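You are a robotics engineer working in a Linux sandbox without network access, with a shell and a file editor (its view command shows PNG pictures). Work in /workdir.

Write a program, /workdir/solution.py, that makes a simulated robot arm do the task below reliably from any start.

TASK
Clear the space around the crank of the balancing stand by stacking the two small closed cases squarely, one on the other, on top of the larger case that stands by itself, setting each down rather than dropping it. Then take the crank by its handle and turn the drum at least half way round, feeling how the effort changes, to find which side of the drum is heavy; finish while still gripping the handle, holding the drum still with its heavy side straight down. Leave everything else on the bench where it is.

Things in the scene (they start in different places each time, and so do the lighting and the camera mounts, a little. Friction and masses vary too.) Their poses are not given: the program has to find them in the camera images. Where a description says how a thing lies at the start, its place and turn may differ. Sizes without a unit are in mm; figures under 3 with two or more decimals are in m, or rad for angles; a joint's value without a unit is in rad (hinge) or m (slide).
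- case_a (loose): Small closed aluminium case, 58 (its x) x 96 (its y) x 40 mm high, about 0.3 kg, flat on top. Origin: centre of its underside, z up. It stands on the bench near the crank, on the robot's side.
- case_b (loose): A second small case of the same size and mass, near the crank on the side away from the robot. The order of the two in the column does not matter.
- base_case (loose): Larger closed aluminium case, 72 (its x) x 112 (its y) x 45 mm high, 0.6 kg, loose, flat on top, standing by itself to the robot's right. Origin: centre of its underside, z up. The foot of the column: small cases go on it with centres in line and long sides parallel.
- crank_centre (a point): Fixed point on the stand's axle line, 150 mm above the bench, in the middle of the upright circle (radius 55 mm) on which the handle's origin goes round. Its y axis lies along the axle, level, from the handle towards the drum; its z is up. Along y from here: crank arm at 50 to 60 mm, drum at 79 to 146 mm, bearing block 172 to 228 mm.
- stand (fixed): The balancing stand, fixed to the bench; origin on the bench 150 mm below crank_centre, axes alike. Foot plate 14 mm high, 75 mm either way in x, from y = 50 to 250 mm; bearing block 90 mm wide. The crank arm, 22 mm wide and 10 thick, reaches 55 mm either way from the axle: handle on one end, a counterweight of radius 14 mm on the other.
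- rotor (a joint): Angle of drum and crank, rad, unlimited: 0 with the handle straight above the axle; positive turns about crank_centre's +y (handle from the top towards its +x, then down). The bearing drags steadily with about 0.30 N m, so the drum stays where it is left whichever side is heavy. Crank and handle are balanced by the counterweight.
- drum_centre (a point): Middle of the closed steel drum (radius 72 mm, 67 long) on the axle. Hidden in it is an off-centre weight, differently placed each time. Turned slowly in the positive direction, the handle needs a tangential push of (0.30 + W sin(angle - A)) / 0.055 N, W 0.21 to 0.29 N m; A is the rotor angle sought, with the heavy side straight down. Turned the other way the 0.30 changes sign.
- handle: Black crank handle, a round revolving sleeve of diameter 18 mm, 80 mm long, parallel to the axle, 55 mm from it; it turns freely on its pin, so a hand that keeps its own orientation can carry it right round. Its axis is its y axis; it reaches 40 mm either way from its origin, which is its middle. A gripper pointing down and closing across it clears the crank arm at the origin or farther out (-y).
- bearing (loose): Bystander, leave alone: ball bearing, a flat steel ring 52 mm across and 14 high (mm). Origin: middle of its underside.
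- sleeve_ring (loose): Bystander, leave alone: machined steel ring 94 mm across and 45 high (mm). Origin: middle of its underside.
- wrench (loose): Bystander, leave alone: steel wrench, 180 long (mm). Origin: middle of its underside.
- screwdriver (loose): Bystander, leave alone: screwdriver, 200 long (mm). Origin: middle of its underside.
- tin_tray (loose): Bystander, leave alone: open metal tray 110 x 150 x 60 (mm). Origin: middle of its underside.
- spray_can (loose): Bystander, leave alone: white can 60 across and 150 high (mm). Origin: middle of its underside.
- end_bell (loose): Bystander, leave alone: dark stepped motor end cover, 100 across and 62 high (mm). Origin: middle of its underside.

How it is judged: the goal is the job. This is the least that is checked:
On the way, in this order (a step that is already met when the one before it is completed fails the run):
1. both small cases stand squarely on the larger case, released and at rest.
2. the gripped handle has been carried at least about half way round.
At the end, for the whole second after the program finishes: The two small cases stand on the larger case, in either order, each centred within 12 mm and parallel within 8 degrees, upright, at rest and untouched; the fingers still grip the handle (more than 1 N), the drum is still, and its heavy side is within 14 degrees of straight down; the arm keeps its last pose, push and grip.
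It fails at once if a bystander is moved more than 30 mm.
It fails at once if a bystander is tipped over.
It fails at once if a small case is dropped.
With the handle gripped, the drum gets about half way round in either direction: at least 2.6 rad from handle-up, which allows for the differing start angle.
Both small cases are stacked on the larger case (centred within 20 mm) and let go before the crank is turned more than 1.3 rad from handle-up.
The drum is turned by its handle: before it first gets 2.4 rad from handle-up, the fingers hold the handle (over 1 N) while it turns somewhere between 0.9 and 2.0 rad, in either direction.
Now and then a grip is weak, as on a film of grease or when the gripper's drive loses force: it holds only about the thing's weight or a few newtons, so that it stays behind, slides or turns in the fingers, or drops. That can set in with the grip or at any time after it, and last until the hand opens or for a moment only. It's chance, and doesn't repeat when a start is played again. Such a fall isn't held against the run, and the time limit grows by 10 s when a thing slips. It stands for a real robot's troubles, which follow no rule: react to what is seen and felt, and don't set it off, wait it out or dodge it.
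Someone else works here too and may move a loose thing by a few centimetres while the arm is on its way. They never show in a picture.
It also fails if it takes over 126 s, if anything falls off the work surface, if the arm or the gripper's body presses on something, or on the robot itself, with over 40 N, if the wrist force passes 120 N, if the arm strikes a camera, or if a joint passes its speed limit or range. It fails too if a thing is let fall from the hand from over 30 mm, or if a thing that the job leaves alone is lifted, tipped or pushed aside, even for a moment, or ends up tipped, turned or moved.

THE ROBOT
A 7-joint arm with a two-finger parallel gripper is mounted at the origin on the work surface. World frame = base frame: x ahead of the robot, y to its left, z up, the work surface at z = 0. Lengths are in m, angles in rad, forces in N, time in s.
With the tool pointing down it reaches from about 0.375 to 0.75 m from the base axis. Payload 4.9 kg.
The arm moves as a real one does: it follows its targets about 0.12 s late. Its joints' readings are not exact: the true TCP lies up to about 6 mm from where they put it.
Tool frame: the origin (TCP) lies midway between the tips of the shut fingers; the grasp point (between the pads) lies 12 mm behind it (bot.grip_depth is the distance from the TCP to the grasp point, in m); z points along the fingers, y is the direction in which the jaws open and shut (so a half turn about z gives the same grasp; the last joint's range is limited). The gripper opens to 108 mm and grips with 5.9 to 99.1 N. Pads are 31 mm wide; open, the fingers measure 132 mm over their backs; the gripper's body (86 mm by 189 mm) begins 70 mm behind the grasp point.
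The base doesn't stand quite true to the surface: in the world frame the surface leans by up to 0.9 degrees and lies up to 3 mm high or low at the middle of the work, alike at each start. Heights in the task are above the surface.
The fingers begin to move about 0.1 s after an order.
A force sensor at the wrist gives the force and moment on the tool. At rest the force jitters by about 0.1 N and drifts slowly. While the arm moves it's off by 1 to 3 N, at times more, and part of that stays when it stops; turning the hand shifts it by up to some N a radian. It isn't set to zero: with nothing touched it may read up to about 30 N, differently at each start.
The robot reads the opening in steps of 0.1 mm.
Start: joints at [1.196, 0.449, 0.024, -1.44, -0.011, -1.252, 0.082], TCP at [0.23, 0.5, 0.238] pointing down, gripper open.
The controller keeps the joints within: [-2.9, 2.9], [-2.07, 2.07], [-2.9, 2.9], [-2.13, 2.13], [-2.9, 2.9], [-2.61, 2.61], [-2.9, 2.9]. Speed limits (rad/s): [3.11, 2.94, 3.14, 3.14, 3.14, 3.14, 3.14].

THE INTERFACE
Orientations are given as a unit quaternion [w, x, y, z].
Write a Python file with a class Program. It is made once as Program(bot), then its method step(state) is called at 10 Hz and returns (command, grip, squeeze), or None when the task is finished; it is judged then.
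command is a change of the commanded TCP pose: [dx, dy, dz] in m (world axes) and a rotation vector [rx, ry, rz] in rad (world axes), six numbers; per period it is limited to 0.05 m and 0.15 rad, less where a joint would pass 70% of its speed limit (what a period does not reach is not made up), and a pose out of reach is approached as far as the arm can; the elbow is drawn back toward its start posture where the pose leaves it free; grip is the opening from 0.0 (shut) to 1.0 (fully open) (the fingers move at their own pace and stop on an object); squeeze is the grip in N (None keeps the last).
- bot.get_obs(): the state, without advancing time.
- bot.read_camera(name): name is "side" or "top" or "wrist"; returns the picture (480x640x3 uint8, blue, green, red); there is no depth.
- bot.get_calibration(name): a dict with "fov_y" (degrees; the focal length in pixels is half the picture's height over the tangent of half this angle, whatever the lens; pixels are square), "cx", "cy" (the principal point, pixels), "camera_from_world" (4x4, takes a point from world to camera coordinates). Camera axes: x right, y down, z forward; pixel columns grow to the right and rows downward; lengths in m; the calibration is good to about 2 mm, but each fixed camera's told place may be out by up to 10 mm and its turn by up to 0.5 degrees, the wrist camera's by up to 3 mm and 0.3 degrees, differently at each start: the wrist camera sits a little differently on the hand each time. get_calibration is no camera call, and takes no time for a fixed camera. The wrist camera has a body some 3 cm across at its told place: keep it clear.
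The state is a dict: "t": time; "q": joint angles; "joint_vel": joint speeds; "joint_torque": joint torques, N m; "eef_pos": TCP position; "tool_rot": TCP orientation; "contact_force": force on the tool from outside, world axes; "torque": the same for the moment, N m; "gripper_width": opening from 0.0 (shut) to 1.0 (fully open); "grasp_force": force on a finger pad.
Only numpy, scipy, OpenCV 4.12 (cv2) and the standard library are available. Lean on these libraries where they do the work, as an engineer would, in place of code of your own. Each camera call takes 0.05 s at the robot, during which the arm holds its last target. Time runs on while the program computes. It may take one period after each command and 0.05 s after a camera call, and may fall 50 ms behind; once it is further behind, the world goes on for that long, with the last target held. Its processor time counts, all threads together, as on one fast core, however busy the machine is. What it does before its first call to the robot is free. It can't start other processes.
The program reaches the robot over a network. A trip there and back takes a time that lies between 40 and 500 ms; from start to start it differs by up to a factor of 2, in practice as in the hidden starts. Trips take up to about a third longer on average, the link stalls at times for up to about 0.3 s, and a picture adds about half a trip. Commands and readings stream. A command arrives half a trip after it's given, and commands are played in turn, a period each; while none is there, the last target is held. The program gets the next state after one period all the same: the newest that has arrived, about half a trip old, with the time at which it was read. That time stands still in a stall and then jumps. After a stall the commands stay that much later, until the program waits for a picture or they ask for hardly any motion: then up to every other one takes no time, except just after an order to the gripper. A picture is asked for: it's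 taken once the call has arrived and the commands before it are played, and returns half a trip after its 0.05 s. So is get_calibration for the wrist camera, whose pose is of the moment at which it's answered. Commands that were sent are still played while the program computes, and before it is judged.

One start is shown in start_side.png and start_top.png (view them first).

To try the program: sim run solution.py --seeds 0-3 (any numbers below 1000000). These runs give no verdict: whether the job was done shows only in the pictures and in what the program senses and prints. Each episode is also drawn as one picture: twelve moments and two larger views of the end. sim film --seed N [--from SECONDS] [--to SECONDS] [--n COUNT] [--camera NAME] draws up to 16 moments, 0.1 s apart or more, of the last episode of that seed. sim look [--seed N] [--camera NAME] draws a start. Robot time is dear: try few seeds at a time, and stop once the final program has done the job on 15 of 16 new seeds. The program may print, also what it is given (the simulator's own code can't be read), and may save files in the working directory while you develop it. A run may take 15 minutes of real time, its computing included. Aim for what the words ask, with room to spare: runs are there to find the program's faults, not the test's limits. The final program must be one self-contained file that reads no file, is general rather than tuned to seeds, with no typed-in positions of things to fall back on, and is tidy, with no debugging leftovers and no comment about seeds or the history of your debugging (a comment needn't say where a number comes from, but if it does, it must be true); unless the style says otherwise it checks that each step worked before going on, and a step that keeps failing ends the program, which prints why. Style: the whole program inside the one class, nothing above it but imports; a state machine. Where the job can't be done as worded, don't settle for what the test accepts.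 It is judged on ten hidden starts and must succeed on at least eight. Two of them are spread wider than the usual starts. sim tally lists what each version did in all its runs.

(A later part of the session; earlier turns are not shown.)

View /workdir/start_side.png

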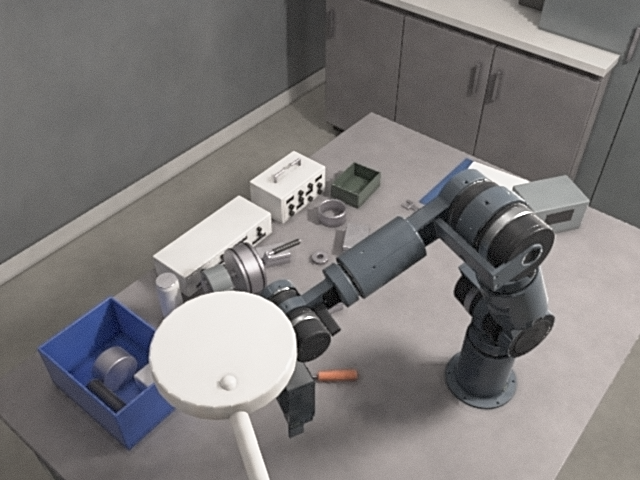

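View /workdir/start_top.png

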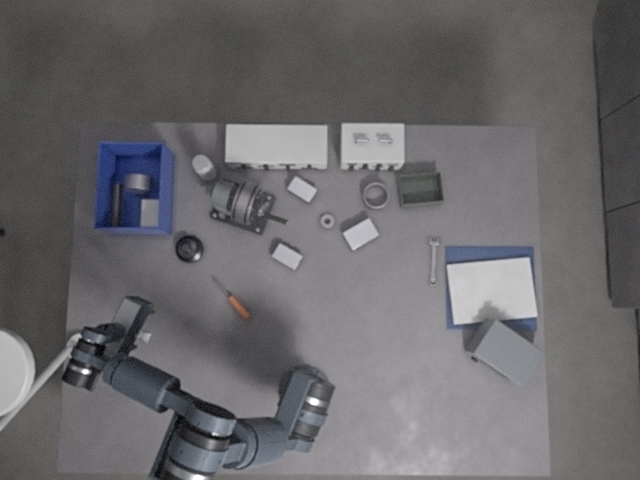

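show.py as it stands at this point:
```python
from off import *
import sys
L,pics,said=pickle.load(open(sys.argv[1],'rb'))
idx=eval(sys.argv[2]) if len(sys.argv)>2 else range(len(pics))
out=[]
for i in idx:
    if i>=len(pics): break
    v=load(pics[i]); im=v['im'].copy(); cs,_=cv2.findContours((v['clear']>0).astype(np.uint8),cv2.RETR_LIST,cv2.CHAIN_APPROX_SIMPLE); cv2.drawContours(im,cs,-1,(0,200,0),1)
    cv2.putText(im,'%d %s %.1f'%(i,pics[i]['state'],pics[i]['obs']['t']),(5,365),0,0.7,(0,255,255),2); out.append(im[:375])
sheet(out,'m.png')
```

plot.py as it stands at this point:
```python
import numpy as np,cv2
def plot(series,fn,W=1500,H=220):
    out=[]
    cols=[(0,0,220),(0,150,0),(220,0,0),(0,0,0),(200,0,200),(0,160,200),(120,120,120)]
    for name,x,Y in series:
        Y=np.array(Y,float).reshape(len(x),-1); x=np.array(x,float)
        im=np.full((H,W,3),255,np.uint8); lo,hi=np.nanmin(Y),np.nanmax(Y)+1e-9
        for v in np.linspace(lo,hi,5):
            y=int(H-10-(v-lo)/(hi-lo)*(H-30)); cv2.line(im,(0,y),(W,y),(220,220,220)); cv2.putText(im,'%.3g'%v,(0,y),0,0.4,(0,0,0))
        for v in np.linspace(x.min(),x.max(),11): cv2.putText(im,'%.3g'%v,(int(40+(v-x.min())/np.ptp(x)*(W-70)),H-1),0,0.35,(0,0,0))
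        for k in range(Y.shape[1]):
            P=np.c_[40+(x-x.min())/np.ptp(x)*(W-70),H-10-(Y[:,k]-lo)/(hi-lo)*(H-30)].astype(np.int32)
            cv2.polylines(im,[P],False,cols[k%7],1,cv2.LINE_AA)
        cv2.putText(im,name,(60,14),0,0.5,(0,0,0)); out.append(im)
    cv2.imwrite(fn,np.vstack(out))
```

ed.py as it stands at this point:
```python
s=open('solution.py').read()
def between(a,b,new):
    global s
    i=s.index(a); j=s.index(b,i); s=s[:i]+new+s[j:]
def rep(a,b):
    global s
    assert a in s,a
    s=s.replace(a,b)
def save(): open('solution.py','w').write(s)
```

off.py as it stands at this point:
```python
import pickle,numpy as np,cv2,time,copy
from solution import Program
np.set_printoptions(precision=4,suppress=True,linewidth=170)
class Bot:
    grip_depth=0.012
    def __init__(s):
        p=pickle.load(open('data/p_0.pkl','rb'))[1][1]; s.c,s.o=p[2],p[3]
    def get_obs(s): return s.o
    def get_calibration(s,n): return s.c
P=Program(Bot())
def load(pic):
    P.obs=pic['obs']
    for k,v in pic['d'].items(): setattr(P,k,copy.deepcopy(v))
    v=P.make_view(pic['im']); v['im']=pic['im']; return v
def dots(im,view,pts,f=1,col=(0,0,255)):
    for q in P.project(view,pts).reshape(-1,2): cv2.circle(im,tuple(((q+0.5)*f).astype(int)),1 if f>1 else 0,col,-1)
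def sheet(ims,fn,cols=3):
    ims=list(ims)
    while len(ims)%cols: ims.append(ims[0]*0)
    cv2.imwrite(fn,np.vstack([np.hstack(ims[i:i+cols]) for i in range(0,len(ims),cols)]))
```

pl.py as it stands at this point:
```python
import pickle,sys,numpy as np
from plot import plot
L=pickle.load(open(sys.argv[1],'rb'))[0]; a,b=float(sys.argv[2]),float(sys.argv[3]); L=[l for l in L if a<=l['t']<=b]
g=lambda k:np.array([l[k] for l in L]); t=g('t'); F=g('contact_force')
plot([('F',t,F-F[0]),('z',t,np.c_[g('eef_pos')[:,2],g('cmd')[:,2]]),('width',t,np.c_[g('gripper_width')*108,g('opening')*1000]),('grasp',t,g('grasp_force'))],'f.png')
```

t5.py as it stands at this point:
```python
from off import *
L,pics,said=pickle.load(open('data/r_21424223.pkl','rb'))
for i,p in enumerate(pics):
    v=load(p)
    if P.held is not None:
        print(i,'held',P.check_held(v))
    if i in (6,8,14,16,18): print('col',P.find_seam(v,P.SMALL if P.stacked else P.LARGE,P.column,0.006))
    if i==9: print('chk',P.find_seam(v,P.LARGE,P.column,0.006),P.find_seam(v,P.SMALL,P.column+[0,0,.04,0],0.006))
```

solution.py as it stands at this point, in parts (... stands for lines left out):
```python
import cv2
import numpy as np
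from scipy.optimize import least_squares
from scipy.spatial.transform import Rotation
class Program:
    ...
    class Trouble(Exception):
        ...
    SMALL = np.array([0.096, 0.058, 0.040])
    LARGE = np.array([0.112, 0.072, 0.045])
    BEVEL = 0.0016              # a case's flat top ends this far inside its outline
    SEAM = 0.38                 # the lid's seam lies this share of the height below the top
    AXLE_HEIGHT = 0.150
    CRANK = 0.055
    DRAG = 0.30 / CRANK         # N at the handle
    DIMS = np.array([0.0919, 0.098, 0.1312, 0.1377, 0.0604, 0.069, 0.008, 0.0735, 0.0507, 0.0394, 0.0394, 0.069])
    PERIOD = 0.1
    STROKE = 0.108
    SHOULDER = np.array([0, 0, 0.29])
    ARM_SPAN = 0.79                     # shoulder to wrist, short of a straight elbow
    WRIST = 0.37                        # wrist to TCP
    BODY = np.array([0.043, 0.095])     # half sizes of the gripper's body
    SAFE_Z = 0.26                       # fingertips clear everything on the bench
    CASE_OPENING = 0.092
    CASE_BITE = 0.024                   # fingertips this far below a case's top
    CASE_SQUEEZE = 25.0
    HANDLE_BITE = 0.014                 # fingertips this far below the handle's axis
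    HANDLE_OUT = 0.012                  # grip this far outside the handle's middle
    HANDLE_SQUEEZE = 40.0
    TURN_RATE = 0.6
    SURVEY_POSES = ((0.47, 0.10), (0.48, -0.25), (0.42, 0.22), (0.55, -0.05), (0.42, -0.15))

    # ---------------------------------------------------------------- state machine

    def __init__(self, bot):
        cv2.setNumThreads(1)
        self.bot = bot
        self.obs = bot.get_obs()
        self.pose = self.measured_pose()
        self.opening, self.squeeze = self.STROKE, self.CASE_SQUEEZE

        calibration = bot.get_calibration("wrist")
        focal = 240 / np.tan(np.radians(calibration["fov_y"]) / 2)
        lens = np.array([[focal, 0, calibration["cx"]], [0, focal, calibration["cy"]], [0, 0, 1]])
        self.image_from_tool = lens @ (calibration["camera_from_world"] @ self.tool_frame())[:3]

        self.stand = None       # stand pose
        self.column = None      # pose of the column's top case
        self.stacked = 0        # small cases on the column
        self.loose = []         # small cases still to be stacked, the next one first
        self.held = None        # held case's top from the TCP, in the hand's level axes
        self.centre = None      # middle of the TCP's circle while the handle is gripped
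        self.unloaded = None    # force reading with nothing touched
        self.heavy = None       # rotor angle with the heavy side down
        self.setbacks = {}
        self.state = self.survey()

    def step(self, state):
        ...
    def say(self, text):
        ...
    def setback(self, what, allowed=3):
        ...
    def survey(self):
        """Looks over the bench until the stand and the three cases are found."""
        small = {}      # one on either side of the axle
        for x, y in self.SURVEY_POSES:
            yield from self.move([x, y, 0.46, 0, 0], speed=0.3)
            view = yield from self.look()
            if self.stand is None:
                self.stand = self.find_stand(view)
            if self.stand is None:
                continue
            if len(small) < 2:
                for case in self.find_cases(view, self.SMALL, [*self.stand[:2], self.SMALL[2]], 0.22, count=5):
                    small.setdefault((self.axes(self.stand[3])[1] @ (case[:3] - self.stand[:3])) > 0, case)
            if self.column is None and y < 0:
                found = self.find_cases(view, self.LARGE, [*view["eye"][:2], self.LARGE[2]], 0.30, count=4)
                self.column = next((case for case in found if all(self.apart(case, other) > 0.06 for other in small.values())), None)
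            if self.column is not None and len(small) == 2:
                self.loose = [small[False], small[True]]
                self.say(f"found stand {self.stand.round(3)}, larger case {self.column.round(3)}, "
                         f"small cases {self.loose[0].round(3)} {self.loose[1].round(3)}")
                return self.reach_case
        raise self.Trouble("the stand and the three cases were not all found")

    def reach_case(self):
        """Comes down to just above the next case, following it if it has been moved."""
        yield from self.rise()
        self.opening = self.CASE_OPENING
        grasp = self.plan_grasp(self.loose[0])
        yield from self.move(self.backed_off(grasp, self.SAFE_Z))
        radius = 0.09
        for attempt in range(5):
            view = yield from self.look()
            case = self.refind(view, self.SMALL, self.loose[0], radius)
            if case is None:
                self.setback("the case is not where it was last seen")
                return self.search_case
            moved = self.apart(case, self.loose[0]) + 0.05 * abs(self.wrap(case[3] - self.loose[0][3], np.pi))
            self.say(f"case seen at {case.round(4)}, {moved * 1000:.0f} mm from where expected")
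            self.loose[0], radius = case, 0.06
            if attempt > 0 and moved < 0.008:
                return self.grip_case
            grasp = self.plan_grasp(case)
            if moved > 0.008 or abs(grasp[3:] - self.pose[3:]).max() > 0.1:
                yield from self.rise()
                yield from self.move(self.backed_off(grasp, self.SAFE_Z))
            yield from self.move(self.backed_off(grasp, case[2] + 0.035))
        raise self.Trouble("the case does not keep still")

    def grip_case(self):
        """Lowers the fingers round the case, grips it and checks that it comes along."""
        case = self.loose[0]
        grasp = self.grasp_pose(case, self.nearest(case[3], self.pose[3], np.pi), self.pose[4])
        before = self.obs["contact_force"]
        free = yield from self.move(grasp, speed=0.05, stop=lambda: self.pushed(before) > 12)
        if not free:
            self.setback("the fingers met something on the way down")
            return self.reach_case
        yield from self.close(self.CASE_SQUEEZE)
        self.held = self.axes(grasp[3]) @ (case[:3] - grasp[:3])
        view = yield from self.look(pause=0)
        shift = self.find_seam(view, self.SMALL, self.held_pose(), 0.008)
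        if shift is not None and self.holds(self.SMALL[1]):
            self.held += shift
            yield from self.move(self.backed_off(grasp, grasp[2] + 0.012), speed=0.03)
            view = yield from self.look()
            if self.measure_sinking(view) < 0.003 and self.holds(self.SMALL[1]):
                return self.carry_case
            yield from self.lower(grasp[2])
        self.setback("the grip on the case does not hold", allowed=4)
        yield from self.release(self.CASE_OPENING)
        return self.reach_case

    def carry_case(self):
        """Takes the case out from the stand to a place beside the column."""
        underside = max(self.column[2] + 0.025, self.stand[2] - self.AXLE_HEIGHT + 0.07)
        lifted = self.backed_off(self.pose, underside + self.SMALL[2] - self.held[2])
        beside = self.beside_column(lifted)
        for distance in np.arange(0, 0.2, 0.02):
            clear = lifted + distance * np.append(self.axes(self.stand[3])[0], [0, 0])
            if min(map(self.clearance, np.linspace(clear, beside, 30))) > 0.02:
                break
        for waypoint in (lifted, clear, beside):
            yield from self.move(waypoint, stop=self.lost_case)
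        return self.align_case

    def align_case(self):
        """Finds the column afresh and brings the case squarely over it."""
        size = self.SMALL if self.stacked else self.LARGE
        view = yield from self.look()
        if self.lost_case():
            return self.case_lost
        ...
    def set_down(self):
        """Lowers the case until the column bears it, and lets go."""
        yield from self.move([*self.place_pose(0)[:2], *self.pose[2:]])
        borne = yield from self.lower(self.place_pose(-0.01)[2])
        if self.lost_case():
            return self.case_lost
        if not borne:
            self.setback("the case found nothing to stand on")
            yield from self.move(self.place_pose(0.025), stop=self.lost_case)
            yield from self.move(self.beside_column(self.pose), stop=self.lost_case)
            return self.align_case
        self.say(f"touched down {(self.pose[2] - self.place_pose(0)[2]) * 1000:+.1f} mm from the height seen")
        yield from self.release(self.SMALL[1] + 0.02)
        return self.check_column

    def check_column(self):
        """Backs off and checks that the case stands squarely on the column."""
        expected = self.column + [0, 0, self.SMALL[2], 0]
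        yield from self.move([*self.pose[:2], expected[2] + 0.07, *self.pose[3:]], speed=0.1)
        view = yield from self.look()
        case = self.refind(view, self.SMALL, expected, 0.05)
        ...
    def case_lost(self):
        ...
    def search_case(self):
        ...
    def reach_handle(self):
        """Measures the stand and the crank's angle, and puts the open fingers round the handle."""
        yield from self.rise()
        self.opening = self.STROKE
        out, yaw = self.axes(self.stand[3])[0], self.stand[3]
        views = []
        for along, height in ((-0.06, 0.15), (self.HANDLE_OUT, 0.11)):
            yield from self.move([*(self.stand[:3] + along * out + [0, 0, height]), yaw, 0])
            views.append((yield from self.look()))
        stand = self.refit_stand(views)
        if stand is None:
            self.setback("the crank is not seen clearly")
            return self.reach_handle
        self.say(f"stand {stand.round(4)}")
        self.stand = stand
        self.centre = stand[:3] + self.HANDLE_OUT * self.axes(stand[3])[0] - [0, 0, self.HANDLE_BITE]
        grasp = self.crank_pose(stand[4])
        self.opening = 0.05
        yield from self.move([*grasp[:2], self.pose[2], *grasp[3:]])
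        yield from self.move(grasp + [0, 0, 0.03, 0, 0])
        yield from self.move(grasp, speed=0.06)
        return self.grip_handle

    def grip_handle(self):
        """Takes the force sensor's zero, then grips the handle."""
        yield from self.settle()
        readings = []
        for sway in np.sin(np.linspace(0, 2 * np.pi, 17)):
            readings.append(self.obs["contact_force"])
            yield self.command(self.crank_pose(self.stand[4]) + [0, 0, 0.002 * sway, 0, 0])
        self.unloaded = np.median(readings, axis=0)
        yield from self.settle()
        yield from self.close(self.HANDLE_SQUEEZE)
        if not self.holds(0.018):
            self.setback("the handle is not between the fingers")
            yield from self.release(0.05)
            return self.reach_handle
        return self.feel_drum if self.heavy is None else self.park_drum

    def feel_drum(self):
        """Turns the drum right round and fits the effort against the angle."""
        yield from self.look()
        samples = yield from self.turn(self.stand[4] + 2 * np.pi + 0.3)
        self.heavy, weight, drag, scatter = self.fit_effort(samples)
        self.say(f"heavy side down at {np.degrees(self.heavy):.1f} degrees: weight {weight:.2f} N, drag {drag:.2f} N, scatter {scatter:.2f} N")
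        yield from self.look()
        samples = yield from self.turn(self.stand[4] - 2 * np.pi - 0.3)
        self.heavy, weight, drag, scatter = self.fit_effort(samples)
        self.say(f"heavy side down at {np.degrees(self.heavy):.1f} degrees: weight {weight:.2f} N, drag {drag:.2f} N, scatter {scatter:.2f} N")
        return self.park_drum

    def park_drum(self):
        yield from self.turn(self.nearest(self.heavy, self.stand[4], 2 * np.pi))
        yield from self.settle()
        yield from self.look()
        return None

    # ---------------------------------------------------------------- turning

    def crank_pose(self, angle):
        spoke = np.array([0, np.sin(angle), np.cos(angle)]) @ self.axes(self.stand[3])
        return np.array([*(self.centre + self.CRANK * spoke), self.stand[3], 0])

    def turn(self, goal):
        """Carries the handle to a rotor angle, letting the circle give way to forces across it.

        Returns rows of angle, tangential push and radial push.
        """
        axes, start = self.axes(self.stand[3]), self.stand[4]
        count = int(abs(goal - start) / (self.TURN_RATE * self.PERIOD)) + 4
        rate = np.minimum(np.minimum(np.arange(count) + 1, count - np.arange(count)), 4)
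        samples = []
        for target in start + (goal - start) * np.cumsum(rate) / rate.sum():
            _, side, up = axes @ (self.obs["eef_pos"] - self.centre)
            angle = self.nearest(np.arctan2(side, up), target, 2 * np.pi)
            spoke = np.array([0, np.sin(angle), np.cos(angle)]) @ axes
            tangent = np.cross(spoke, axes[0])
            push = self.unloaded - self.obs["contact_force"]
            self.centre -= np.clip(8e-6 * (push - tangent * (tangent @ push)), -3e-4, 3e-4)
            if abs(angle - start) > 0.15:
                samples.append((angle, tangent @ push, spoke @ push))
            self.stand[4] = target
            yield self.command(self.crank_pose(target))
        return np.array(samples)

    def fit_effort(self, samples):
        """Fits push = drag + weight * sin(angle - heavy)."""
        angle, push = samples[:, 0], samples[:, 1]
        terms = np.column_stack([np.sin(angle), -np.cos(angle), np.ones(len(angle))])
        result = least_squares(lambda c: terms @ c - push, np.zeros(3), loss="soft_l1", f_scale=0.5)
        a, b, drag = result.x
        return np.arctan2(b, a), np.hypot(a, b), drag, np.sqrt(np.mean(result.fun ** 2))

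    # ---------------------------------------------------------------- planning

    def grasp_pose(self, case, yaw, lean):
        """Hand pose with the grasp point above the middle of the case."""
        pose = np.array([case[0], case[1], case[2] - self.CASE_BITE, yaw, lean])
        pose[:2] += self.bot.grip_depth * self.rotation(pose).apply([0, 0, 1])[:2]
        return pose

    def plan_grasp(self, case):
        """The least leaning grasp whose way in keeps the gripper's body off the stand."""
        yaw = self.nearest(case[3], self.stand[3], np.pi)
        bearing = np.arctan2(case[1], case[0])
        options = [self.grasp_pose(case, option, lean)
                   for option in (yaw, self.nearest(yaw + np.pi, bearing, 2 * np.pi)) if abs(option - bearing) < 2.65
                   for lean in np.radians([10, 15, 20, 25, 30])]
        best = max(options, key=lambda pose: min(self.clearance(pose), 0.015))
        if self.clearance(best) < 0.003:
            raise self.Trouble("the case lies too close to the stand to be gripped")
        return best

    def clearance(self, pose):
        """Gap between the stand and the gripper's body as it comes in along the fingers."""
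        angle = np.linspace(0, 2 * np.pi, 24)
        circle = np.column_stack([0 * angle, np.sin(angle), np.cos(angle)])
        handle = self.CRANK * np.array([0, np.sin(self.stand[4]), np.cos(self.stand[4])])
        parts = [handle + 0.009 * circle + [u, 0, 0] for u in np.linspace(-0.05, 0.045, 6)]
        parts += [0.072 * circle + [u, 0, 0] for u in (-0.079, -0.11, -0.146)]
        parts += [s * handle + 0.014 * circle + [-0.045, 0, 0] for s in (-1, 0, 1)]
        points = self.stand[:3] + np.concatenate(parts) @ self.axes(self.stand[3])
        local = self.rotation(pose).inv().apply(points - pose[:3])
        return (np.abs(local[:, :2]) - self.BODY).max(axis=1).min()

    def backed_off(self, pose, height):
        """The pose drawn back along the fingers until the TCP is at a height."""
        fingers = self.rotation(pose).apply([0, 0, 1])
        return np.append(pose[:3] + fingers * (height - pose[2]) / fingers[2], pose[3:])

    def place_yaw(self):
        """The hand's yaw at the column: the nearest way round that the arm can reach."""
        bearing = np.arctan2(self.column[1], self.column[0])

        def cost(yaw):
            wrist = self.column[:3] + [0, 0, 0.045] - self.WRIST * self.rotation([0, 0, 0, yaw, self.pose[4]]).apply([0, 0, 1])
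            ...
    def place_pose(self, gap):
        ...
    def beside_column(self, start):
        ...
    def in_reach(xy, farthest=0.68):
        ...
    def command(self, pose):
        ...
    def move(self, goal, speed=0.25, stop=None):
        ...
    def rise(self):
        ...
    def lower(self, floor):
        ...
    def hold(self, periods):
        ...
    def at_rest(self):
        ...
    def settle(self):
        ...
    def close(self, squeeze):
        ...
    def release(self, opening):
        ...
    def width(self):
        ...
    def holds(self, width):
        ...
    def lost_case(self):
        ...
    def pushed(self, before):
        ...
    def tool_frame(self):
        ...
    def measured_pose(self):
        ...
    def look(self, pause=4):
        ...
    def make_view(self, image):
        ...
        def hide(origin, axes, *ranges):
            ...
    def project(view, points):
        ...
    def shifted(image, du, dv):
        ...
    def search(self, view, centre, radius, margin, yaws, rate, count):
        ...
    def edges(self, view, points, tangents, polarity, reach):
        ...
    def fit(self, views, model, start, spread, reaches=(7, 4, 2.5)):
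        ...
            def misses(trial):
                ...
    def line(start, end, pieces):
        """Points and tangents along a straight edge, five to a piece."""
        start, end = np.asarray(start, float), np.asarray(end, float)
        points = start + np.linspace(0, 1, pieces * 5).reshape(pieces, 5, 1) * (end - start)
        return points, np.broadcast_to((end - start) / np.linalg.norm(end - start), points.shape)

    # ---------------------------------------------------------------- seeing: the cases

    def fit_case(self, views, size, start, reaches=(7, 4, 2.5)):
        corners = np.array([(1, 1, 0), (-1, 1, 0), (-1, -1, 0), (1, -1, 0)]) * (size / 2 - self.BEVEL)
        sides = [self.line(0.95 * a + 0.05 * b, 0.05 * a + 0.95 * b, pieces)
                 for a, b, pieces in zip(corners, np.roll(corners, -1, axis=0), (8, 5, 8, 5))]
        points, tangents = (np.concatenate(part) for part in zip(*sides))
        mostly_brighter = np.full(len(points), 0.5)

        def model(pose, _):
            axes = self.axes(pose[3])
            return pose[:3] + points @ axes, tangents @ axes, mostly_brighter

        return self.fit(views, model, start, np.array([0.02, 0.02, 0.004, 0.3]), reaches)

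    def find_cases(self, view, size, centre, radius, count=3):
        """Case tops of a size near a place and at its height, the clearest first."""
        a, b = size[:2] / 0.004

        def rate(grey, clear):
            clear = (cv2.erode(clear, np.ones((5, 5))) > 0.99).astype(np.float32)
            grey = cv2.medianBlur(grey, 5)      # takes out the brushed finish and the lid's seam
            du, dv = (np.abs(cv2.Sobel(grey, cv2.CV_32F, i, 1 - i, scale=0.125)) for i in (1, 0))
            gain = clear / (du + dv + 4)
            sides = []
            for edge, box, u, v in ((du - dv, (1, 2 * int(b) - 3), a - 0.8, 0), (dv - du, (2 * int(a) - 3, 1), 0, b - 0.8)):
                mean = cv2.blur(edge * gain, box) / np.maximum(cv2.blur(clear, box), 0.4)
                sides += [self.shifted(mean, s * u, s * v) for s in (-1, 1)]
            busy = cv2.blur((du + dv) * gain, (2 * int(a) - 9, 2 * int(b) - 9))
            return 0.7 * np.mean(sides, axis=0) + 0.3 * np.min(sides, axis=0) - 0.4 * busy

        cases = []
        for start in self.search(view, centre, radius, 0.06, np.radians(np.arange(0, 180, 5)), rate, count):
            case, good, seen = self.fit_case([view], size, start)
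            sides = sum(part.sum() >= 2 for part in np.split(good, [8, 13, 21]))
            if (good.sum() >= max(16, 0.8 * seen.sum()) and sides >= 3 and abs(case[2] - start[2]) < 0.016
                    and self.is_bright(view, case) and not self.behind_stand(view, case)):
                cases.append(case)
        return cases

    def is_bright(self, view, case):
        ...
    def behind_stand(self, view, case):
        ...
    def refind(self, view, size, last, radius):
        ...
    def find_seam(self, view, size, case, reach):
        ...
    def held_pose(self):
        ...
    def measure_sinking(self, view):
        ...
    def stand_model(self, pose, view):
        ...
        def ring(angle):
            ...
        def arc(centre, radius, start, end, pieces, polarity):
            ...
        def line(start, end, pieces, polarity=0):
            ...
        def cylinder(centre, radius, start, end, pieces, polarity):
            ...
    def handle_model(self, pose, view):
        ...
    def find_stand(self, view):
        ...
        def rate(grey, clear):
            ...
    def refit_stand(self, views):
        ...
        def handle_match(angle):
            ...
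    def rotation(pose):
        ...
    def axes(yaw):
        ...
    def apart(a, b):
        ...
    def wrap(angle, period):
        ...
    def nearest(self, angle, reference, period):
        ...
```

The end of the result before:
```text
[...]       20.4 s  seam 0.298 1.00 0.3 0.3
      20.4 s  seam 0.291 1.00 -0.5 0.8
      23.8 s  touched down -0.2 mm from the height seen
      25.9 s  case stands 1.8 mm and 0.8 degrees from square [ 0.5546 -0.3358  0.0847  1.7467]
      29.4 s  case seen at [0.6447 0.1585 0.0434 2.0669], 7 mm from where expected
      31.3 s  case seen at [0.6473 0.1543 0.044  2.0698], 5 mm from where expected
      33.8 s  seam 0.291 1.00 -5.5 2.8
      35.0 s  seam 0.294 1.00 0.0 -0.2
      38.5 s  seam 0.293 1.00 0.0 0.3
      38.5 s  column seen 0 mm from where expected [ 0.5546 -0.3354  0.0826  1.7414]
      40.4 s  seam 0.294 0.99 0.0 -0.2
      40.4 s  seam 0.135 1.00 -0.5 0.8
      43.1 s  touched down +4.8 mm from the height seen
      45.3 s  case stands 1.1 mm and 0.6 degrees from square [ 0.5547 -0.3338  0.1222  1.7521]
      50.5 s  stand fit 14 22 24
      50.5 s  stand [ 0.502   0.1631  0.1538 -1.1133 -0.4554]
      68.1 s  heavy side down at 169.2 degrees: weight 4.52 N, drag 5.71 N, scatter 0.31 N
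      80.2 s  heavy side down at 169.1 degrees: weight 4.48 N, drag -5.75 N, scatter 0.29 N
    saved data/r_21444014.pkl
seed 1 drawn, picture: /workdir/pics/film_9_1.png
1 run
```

```bash
cd /workdir; python3 show.py data/r_21444014.pkl "[5,6,10,11,15,16,17,18,19,20,21,22]"; cat > pc.py <<'E'
import pickle,sys,numpy as np
from plot import plot
from solution import Program as P
L=pickle.load(open(sys.argv[1],'rb'))[0]; L=[l for l in L if l['unl'] is not None]
g=lambda k:np.array([l[k] for l in L]); t=g('t'); ax=P.axes(L[0]['stand'][3]); F=(g('unl')-g('contact_force'))@ax.T; c=g('centre'); d=(g('eef_pos')-c)@ax.T; th=np.unwrap(np.arctan2(d[:,1],d[:,2]))
ft=F[:,1]*np.cos(th)-F[:,2]*np.sin(th); fr=F[:,1]*np.sin(th)+F[:,2]*np.cos(th)
plot([('ft fr fax',t,np.c_[ft,fr,F[:,0]]),('theta',t,th),('centre mm',t,(c-c[0])@ax.T*1000),('radius',t,np.hypot(d[:,1],d[:,2])*1000),('width',t,np.minimum(g('gripper_width')*108,25)),('grasp',t,g('grasp_force'))],'f.png',H=190)
E
python3 pc.py data/r_21444014.pkl
```

View /workdir/m.png

View /workdir/f.png

View /workdir/pics/film_9_1.png

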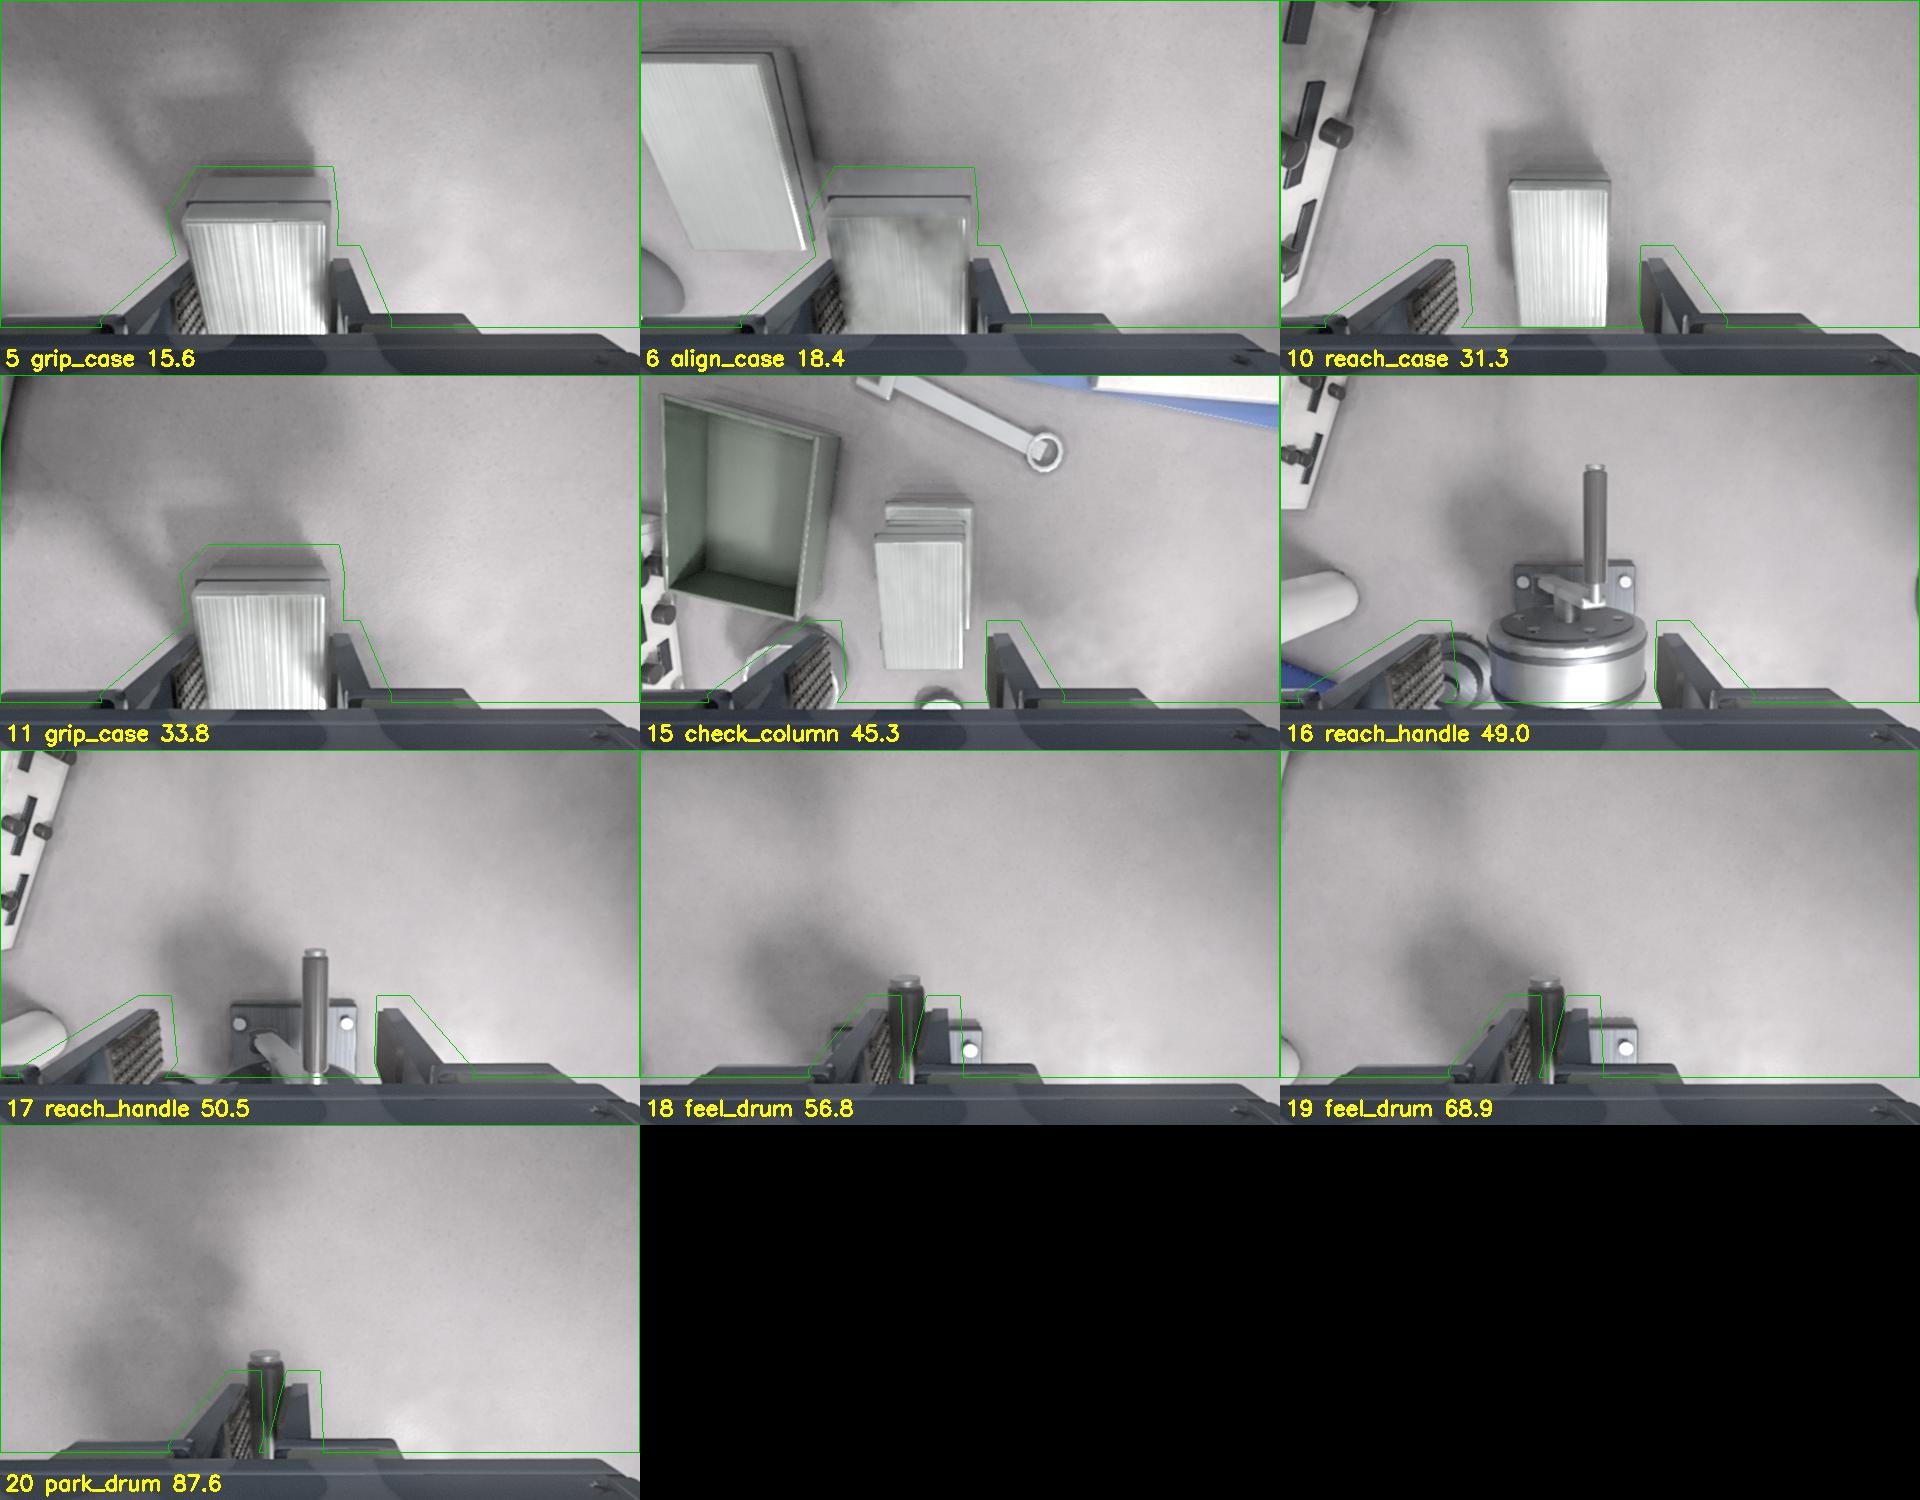

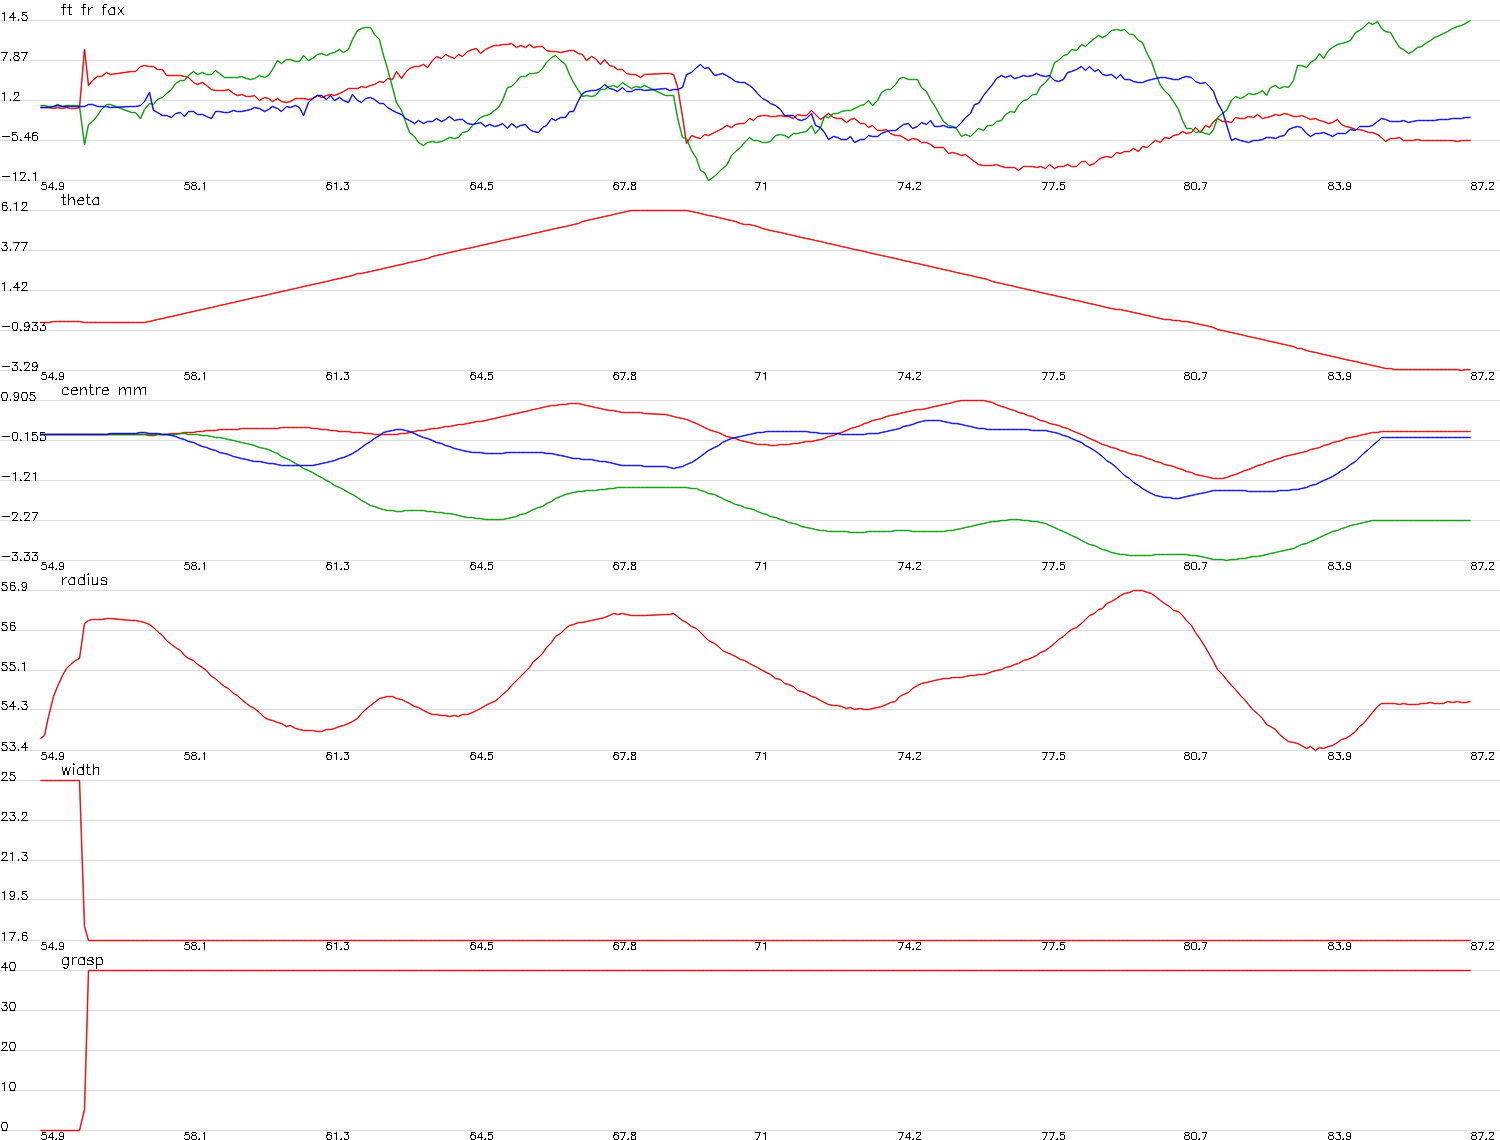

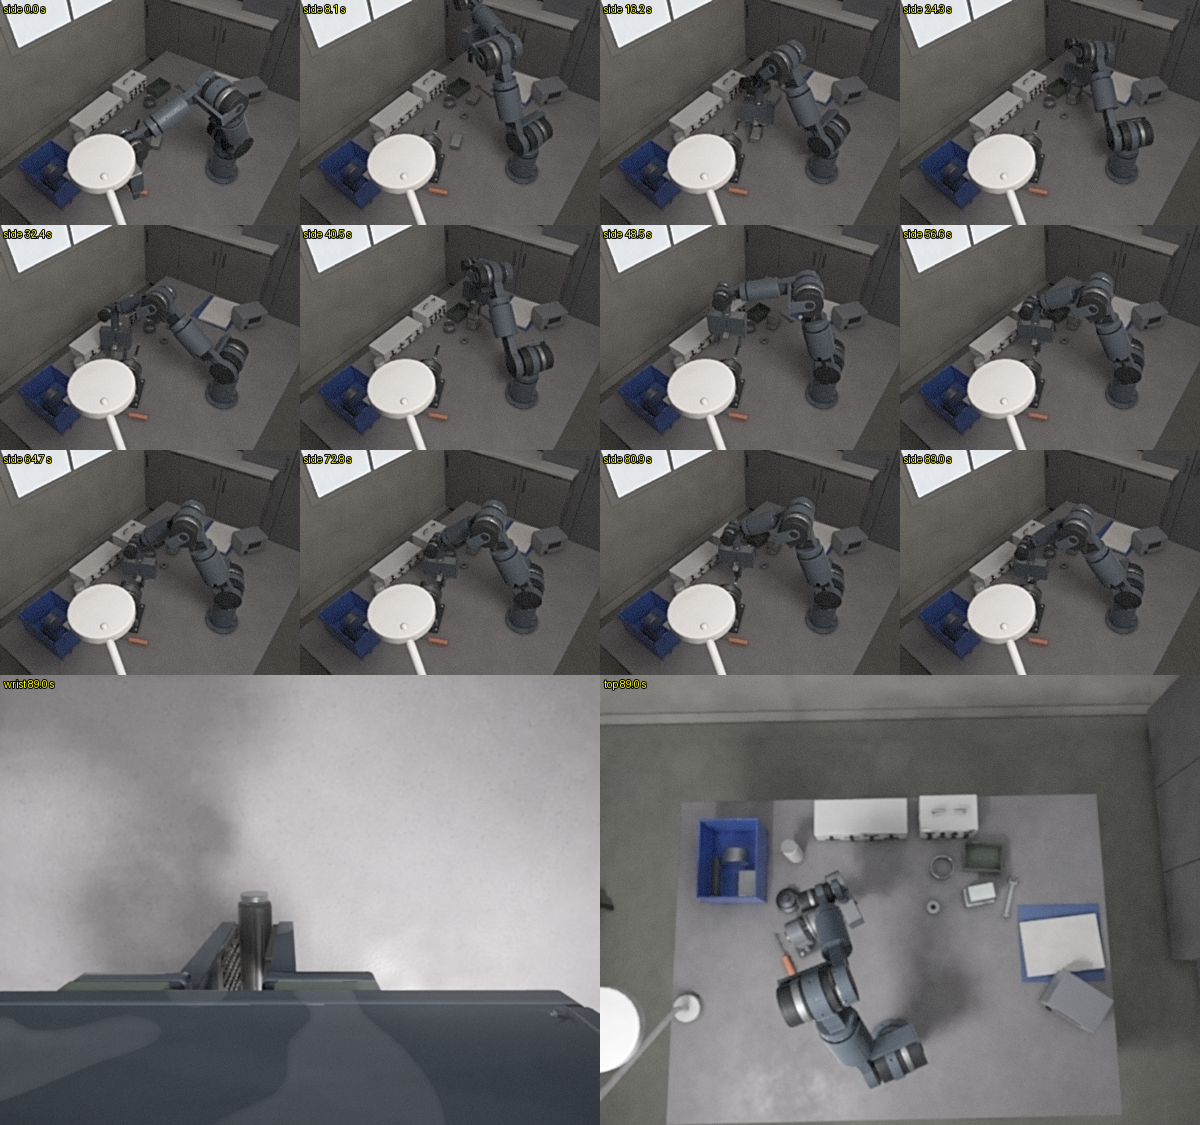

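```bash
cd /workdir; python3 - <<'E'
from ed import *
between("    def grip_handle(self","    # ---------------------------------------------------------------- planning",'''    def grip_handle(self):
        """Takes the force sensor's zero, then grips the handle."""
        yield from self.settle()
        readings = []
        for sway in np.sin(np.linspace(0, 2 * np.pi, 13)):      # in motion, as it will be read
            readings.append(self.obs["contact_force"])
            yield self.command(self.crank_pose(self.stand[4]) + [0, 0, 0.0015 * sway, 0, 0])
        self.unloaded = np.median(readings, axis=0)
        yield from self.close(self.HANDLE_SQUEEZE)
        if not self.holds(self.HANDLE_WIDTH):
            return self.handle_lost
        return self.feel_drum if self.effort is None else self.park_drum

    def feel_drum(self):
        """Turns the drum right round and fits push = drag + weight * sin(angle - heavy)."""
        samples = yield from self.turn(self.stand[4] + 2 * np.pi)
        if samples is None:
            return self.handle_lost
        angle, push = samples.T
        terms = np.column_stack([np.sin(angle), -np.cos(angle), np.ones(len(angle))])
        result = least_squares(lambda c: terms @ c - push, np.zeros(3), loss="soft_l1", f_scale=0.4)
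        a, b, drag = result.x
        heavy, weight, scatter = np.arctan2(b, a), np.hypot(a, b), np.sqrt(np.mean(result.fun ** 2))
        self.say(f"heavy side down at {np.degrees(heavy):.1f} degrees "
                 f"(weight {weight:.2f} N, drag {drag:.2f} N, scatter {scatter:.2f} N)")
        if scatter > 0.9 or not 3 < weight < 6.2 or abs(drag - self.DRAG) > 1.6:
            self.setback("the effort does not follow the angle as it should")
            yield from self.release(self.HANDLE_OPENING)
            return self.reach_handle
        self.effort = (heavy, weight, drag)
        return self.park_drum

    def park_drum(self):
        """Brings the heavy side down, checks by the effort that it is there, and holds it."""
        heavy, weight, drag = self.effort
        goal = self.nearest(heavy, self.stand[4], 2 * np.pi)
        sense = np.copysign(1, goal - self.stand[4])
        if abs(goal - self.stand[4]) < 0.7:         # too short a way to feel anything
            if (yield from self.turn(goal - 0.7 * sense)) is None:
                return self.handle_lost
        samples = yield from self.turn(goal)
        if samples is None:
            return self.handle_lost
        angle, push = samples[np.abs(samples[:, 0] - goal) < 0.45].T
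        error = np.mean(push - sense * drag - weight * np.sin(angle - heavy)) / weight
        self.say(f"by the effort on arriving, the heavy side is {np.degrees(error):+.1f} degrees from straight down")
        if not abs(error) < np.radians(8):
            self.setback("the effort on arriving does not agree")
            self.effort = None
            return self.feel_drum
        for _ in range(12):                         # ease off, so that the drum rests
            self.give_way(0.7 * (self.unloaded - self.obs["contact_force"]))
            yield self.command(self.crank_pose(goal))
        yield from self.hold(5)
        if not self.holds(self.HANDLE_WIDTH):
            return self.handle_lost
        self.say("done")
        return None

    def handle_lost(self):
        """The grip has failed or the handle has slid in it: let go and start afresh."""
        self.setback("the grip on the handle does not hold", allowed=4)
        yield from self.release(self.HANDLE_OPENING)
        return self.reach_handle

    # ---------------------------------------------------------------- turning

    def spoke(self, angle):
        return np.array([0, np.sin(angle), np.cos(angle)]) @ self.axes(self.stand[3])

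    def crank_pose(self, angle):
        return np.array([*(self.centre + self.CRANK * self.spoke(angle)), self.stand[3], 0])

    def give_way(self, push):
        """Shifts the hand's circle a little so as to lessen a push."""
        self.centre -= np.clip(1.6e-5 * push, -4e-4, 4e-4)

    def turn(self, goal):
        """Carries the handle to a rotor angle, giving way to forces across its path.

        Returns rows of angle and tangential push, or None if the grip failed on the way.
        """
        axes, start = self.axes(self.stand[3]), self.stand[4]
        count = int(abs(goal - start) / (self.TURN_RATE * self.PERIOD)) + 4
        rate = np.minimum(np.minimum(np.arange(count) + 1, count - np.arange(count)), 4)
        targets = start + (goal - start) * np.cumsum(rate) / rate.sum()
        samples, weak, peak = [], 0, 0
        for target in np.append(targets, np.full(4, goal)):     # the readings come late
            _, side, up = axes @ (self.obs["eef_pos"] - self.centre)
            angle = self.nearest(np.arctan2(side, up), target, 2 * np.pi)
            tangent = self.spoke(angle + np.pi / 2)
            push = self.unloaded - self.obs["contact_force"]
            across = push - tangent * (tangent @ push)
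            peak = max(peak, np.linalg.norm(across))
            weak = 0 if self.holds(self.HANDLE_WIDTH) else weak + 1
            if weak >= 3 or np.linalg.norm(across) > 22 or abs(tangent @ push) > 20:
                self.say(f"turn stopped {weak} {across.round(1)} {tangent @ push:.1f} at {angle:.2f}")
                self.stand[4] = angle
                return None
            if abs(angle - start) > 0.15 and abs(angle - goal) > 0.03 and not weak:
                samples.append((angle, tangent @ push))
            self.give_way(across)
            self.stand[4] = target
            yield self.command(self.crank_pose(target))
        self.say(f"peak across {peak:.1f}")
        return np.reshape(samples, (-1, 2))

''')
rep("        self.heavy = None       # rotor angle with the heavy side down\n","        self.effort = None      # rotor angle with the heavy side down, weight and drag at the handle\n        self.off_middle = 0.0   # how far to the left of the jaws' middle the camera sees what they hold\n")
rep("            self.held += shift\n","            self.held += shift\n            self.off_middle = self.held[1]\n")
rep("self.centre = stand[:3] + self.HANDLE_OUT * self.axes(stand[3])[0] - [0, 0, self.HANDLE_BITE]","self.centre = stand[:3] + np.array([self.HANDLE_OUT, -self.off_middle, -self.HANDLE_BITE]) @ self.axes(stand[3])")
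rep("self.opening = 0.05\n","self.opening = self.HANDLE_OPENING\n")
rep("    HANDLE_SQUEEZE = 40.0","    HANDLE_WIDTH = 0.018\n    HANDLE_OPENING = 0.05\n    HANDLE_SQUEEZE = 32.0")
rep("CASE_SQUEEZE = 25.0","CASE_SQUEEZE = 40.0")
rep("case[2] + 0.035))","case[2] + 0.05))")
between("    def fit_case(self","    def find_cases",'''    def fit_case(self, view, size, start):
        """Fits a case's top (the first 26 pieces) and the lid's seam on the sides turned to the camera."""
        corners = np.array([(1, 1, 0), (-1, 1, 0), (-1, -1, 0), (1, -1, 0)])
        eye = self.axes(start[3]) @ (view["eye"] - start[:3])
        tops, seams = [], []
        for a, b, pieces in zip(corners, np.roll(corners, -1, axis=0), (8, 5, 8, 5)):
            ends, outward = np.array([0.95 * a + 0.05 * b, 0.05 * a + 0.95 * b]), (a + b) / 2
            tops.append((*self.line(*ends * (size / 2 - self.BEVEL), pieces), np.full(pieces, 0.5)))
            if outward @ (eye - outward * size / 2) > 0.1 * eye[2] and eye[2] < 0.4:
                for sign in (-1, 1):
                    seam = ends * size / 2 - [0, 0, self.SEAM * size[2]] - sign * 0.0006 * outward
                    seams.append((*self.line(*seam, 4), np.full(4, sign)))
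        points, tangents, polarity = (np.concatenate(part) for part in zip(*tops, *seams))

        def model(pose, _):
            axes = self.axes(pose[3])
            return pose[:3] + points @ axes, tangents @ axes, polarity

        case, good, seen = self.fit([view], model, start, np.array([0.02, 0.02, 0.004, 0.3]), (6, 3.5, 2))
        return case, good[:26], seen[:26]

''')
rep("self.fit_case([view], size, start)","self.fit_case(view, size, start)")
save()
E
cat > t5.py <<'E'
from off import *
for f in ('data/r_21444014.pkl','data/r_21424223.pkl'):
  L,pics,said=pickle.load(open(f,'rb'))
  for i,p in enumerate(pics):
    v=load(p)
    if p['state']=='reach_case': print(i,P.refind(v,P.SMALL,P.loose[0],0.06))
    if p['state']=='align_case' and pics[i-1]['state']!='align_case': print(i,'col',P.refind(v,P.SMALL if P.stacked else P.LARGE,P.column,0.07))
    if p['state']=='check_column': print(i,'chk',P.refind(v,P.SMALL,P.column+[0,0,.04,0],0.05))
E
python3 t5.py; python3 pl.py data/r_21444014.pkl 13 25
```

View /workdir/f.png

```text
2 [0.4122 0.0628 0.0429 1.9925]
3 [0.4118 0.0649 0.0387 1.9956]
6 col [ 0.5547 -0.3347  0.0432  1.7355]
8 chk [ 0.5545 -0.3355  0.0843  1.7454]
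9 [0.6445 0.1591 0.0422 2.0667]
10 [0.6473 0.1544 0.0438 2.0707]
13 col [ 0.5551 -0.3352  0.082   1.7362]
15 chk [ 0.5547 -0.3339  0.1224  1.7502]
2 [0.4122 0.0637 0.0415 2.0054]
3 [0.4117 0.0648 0.0392 1.9953]
5 col [ 0.5542 -0.3351  0.0438  1.7381]
9 chk [ 0.5567 -0.3344  0.085   1.7436]
10 [0.6444 0.1587 0.0426 2.0652]
11 [0.6443 0.1598 0.0414 2.0628]
13 col [ 0.5568 -0.3346  0.0828  1.73  ]
```

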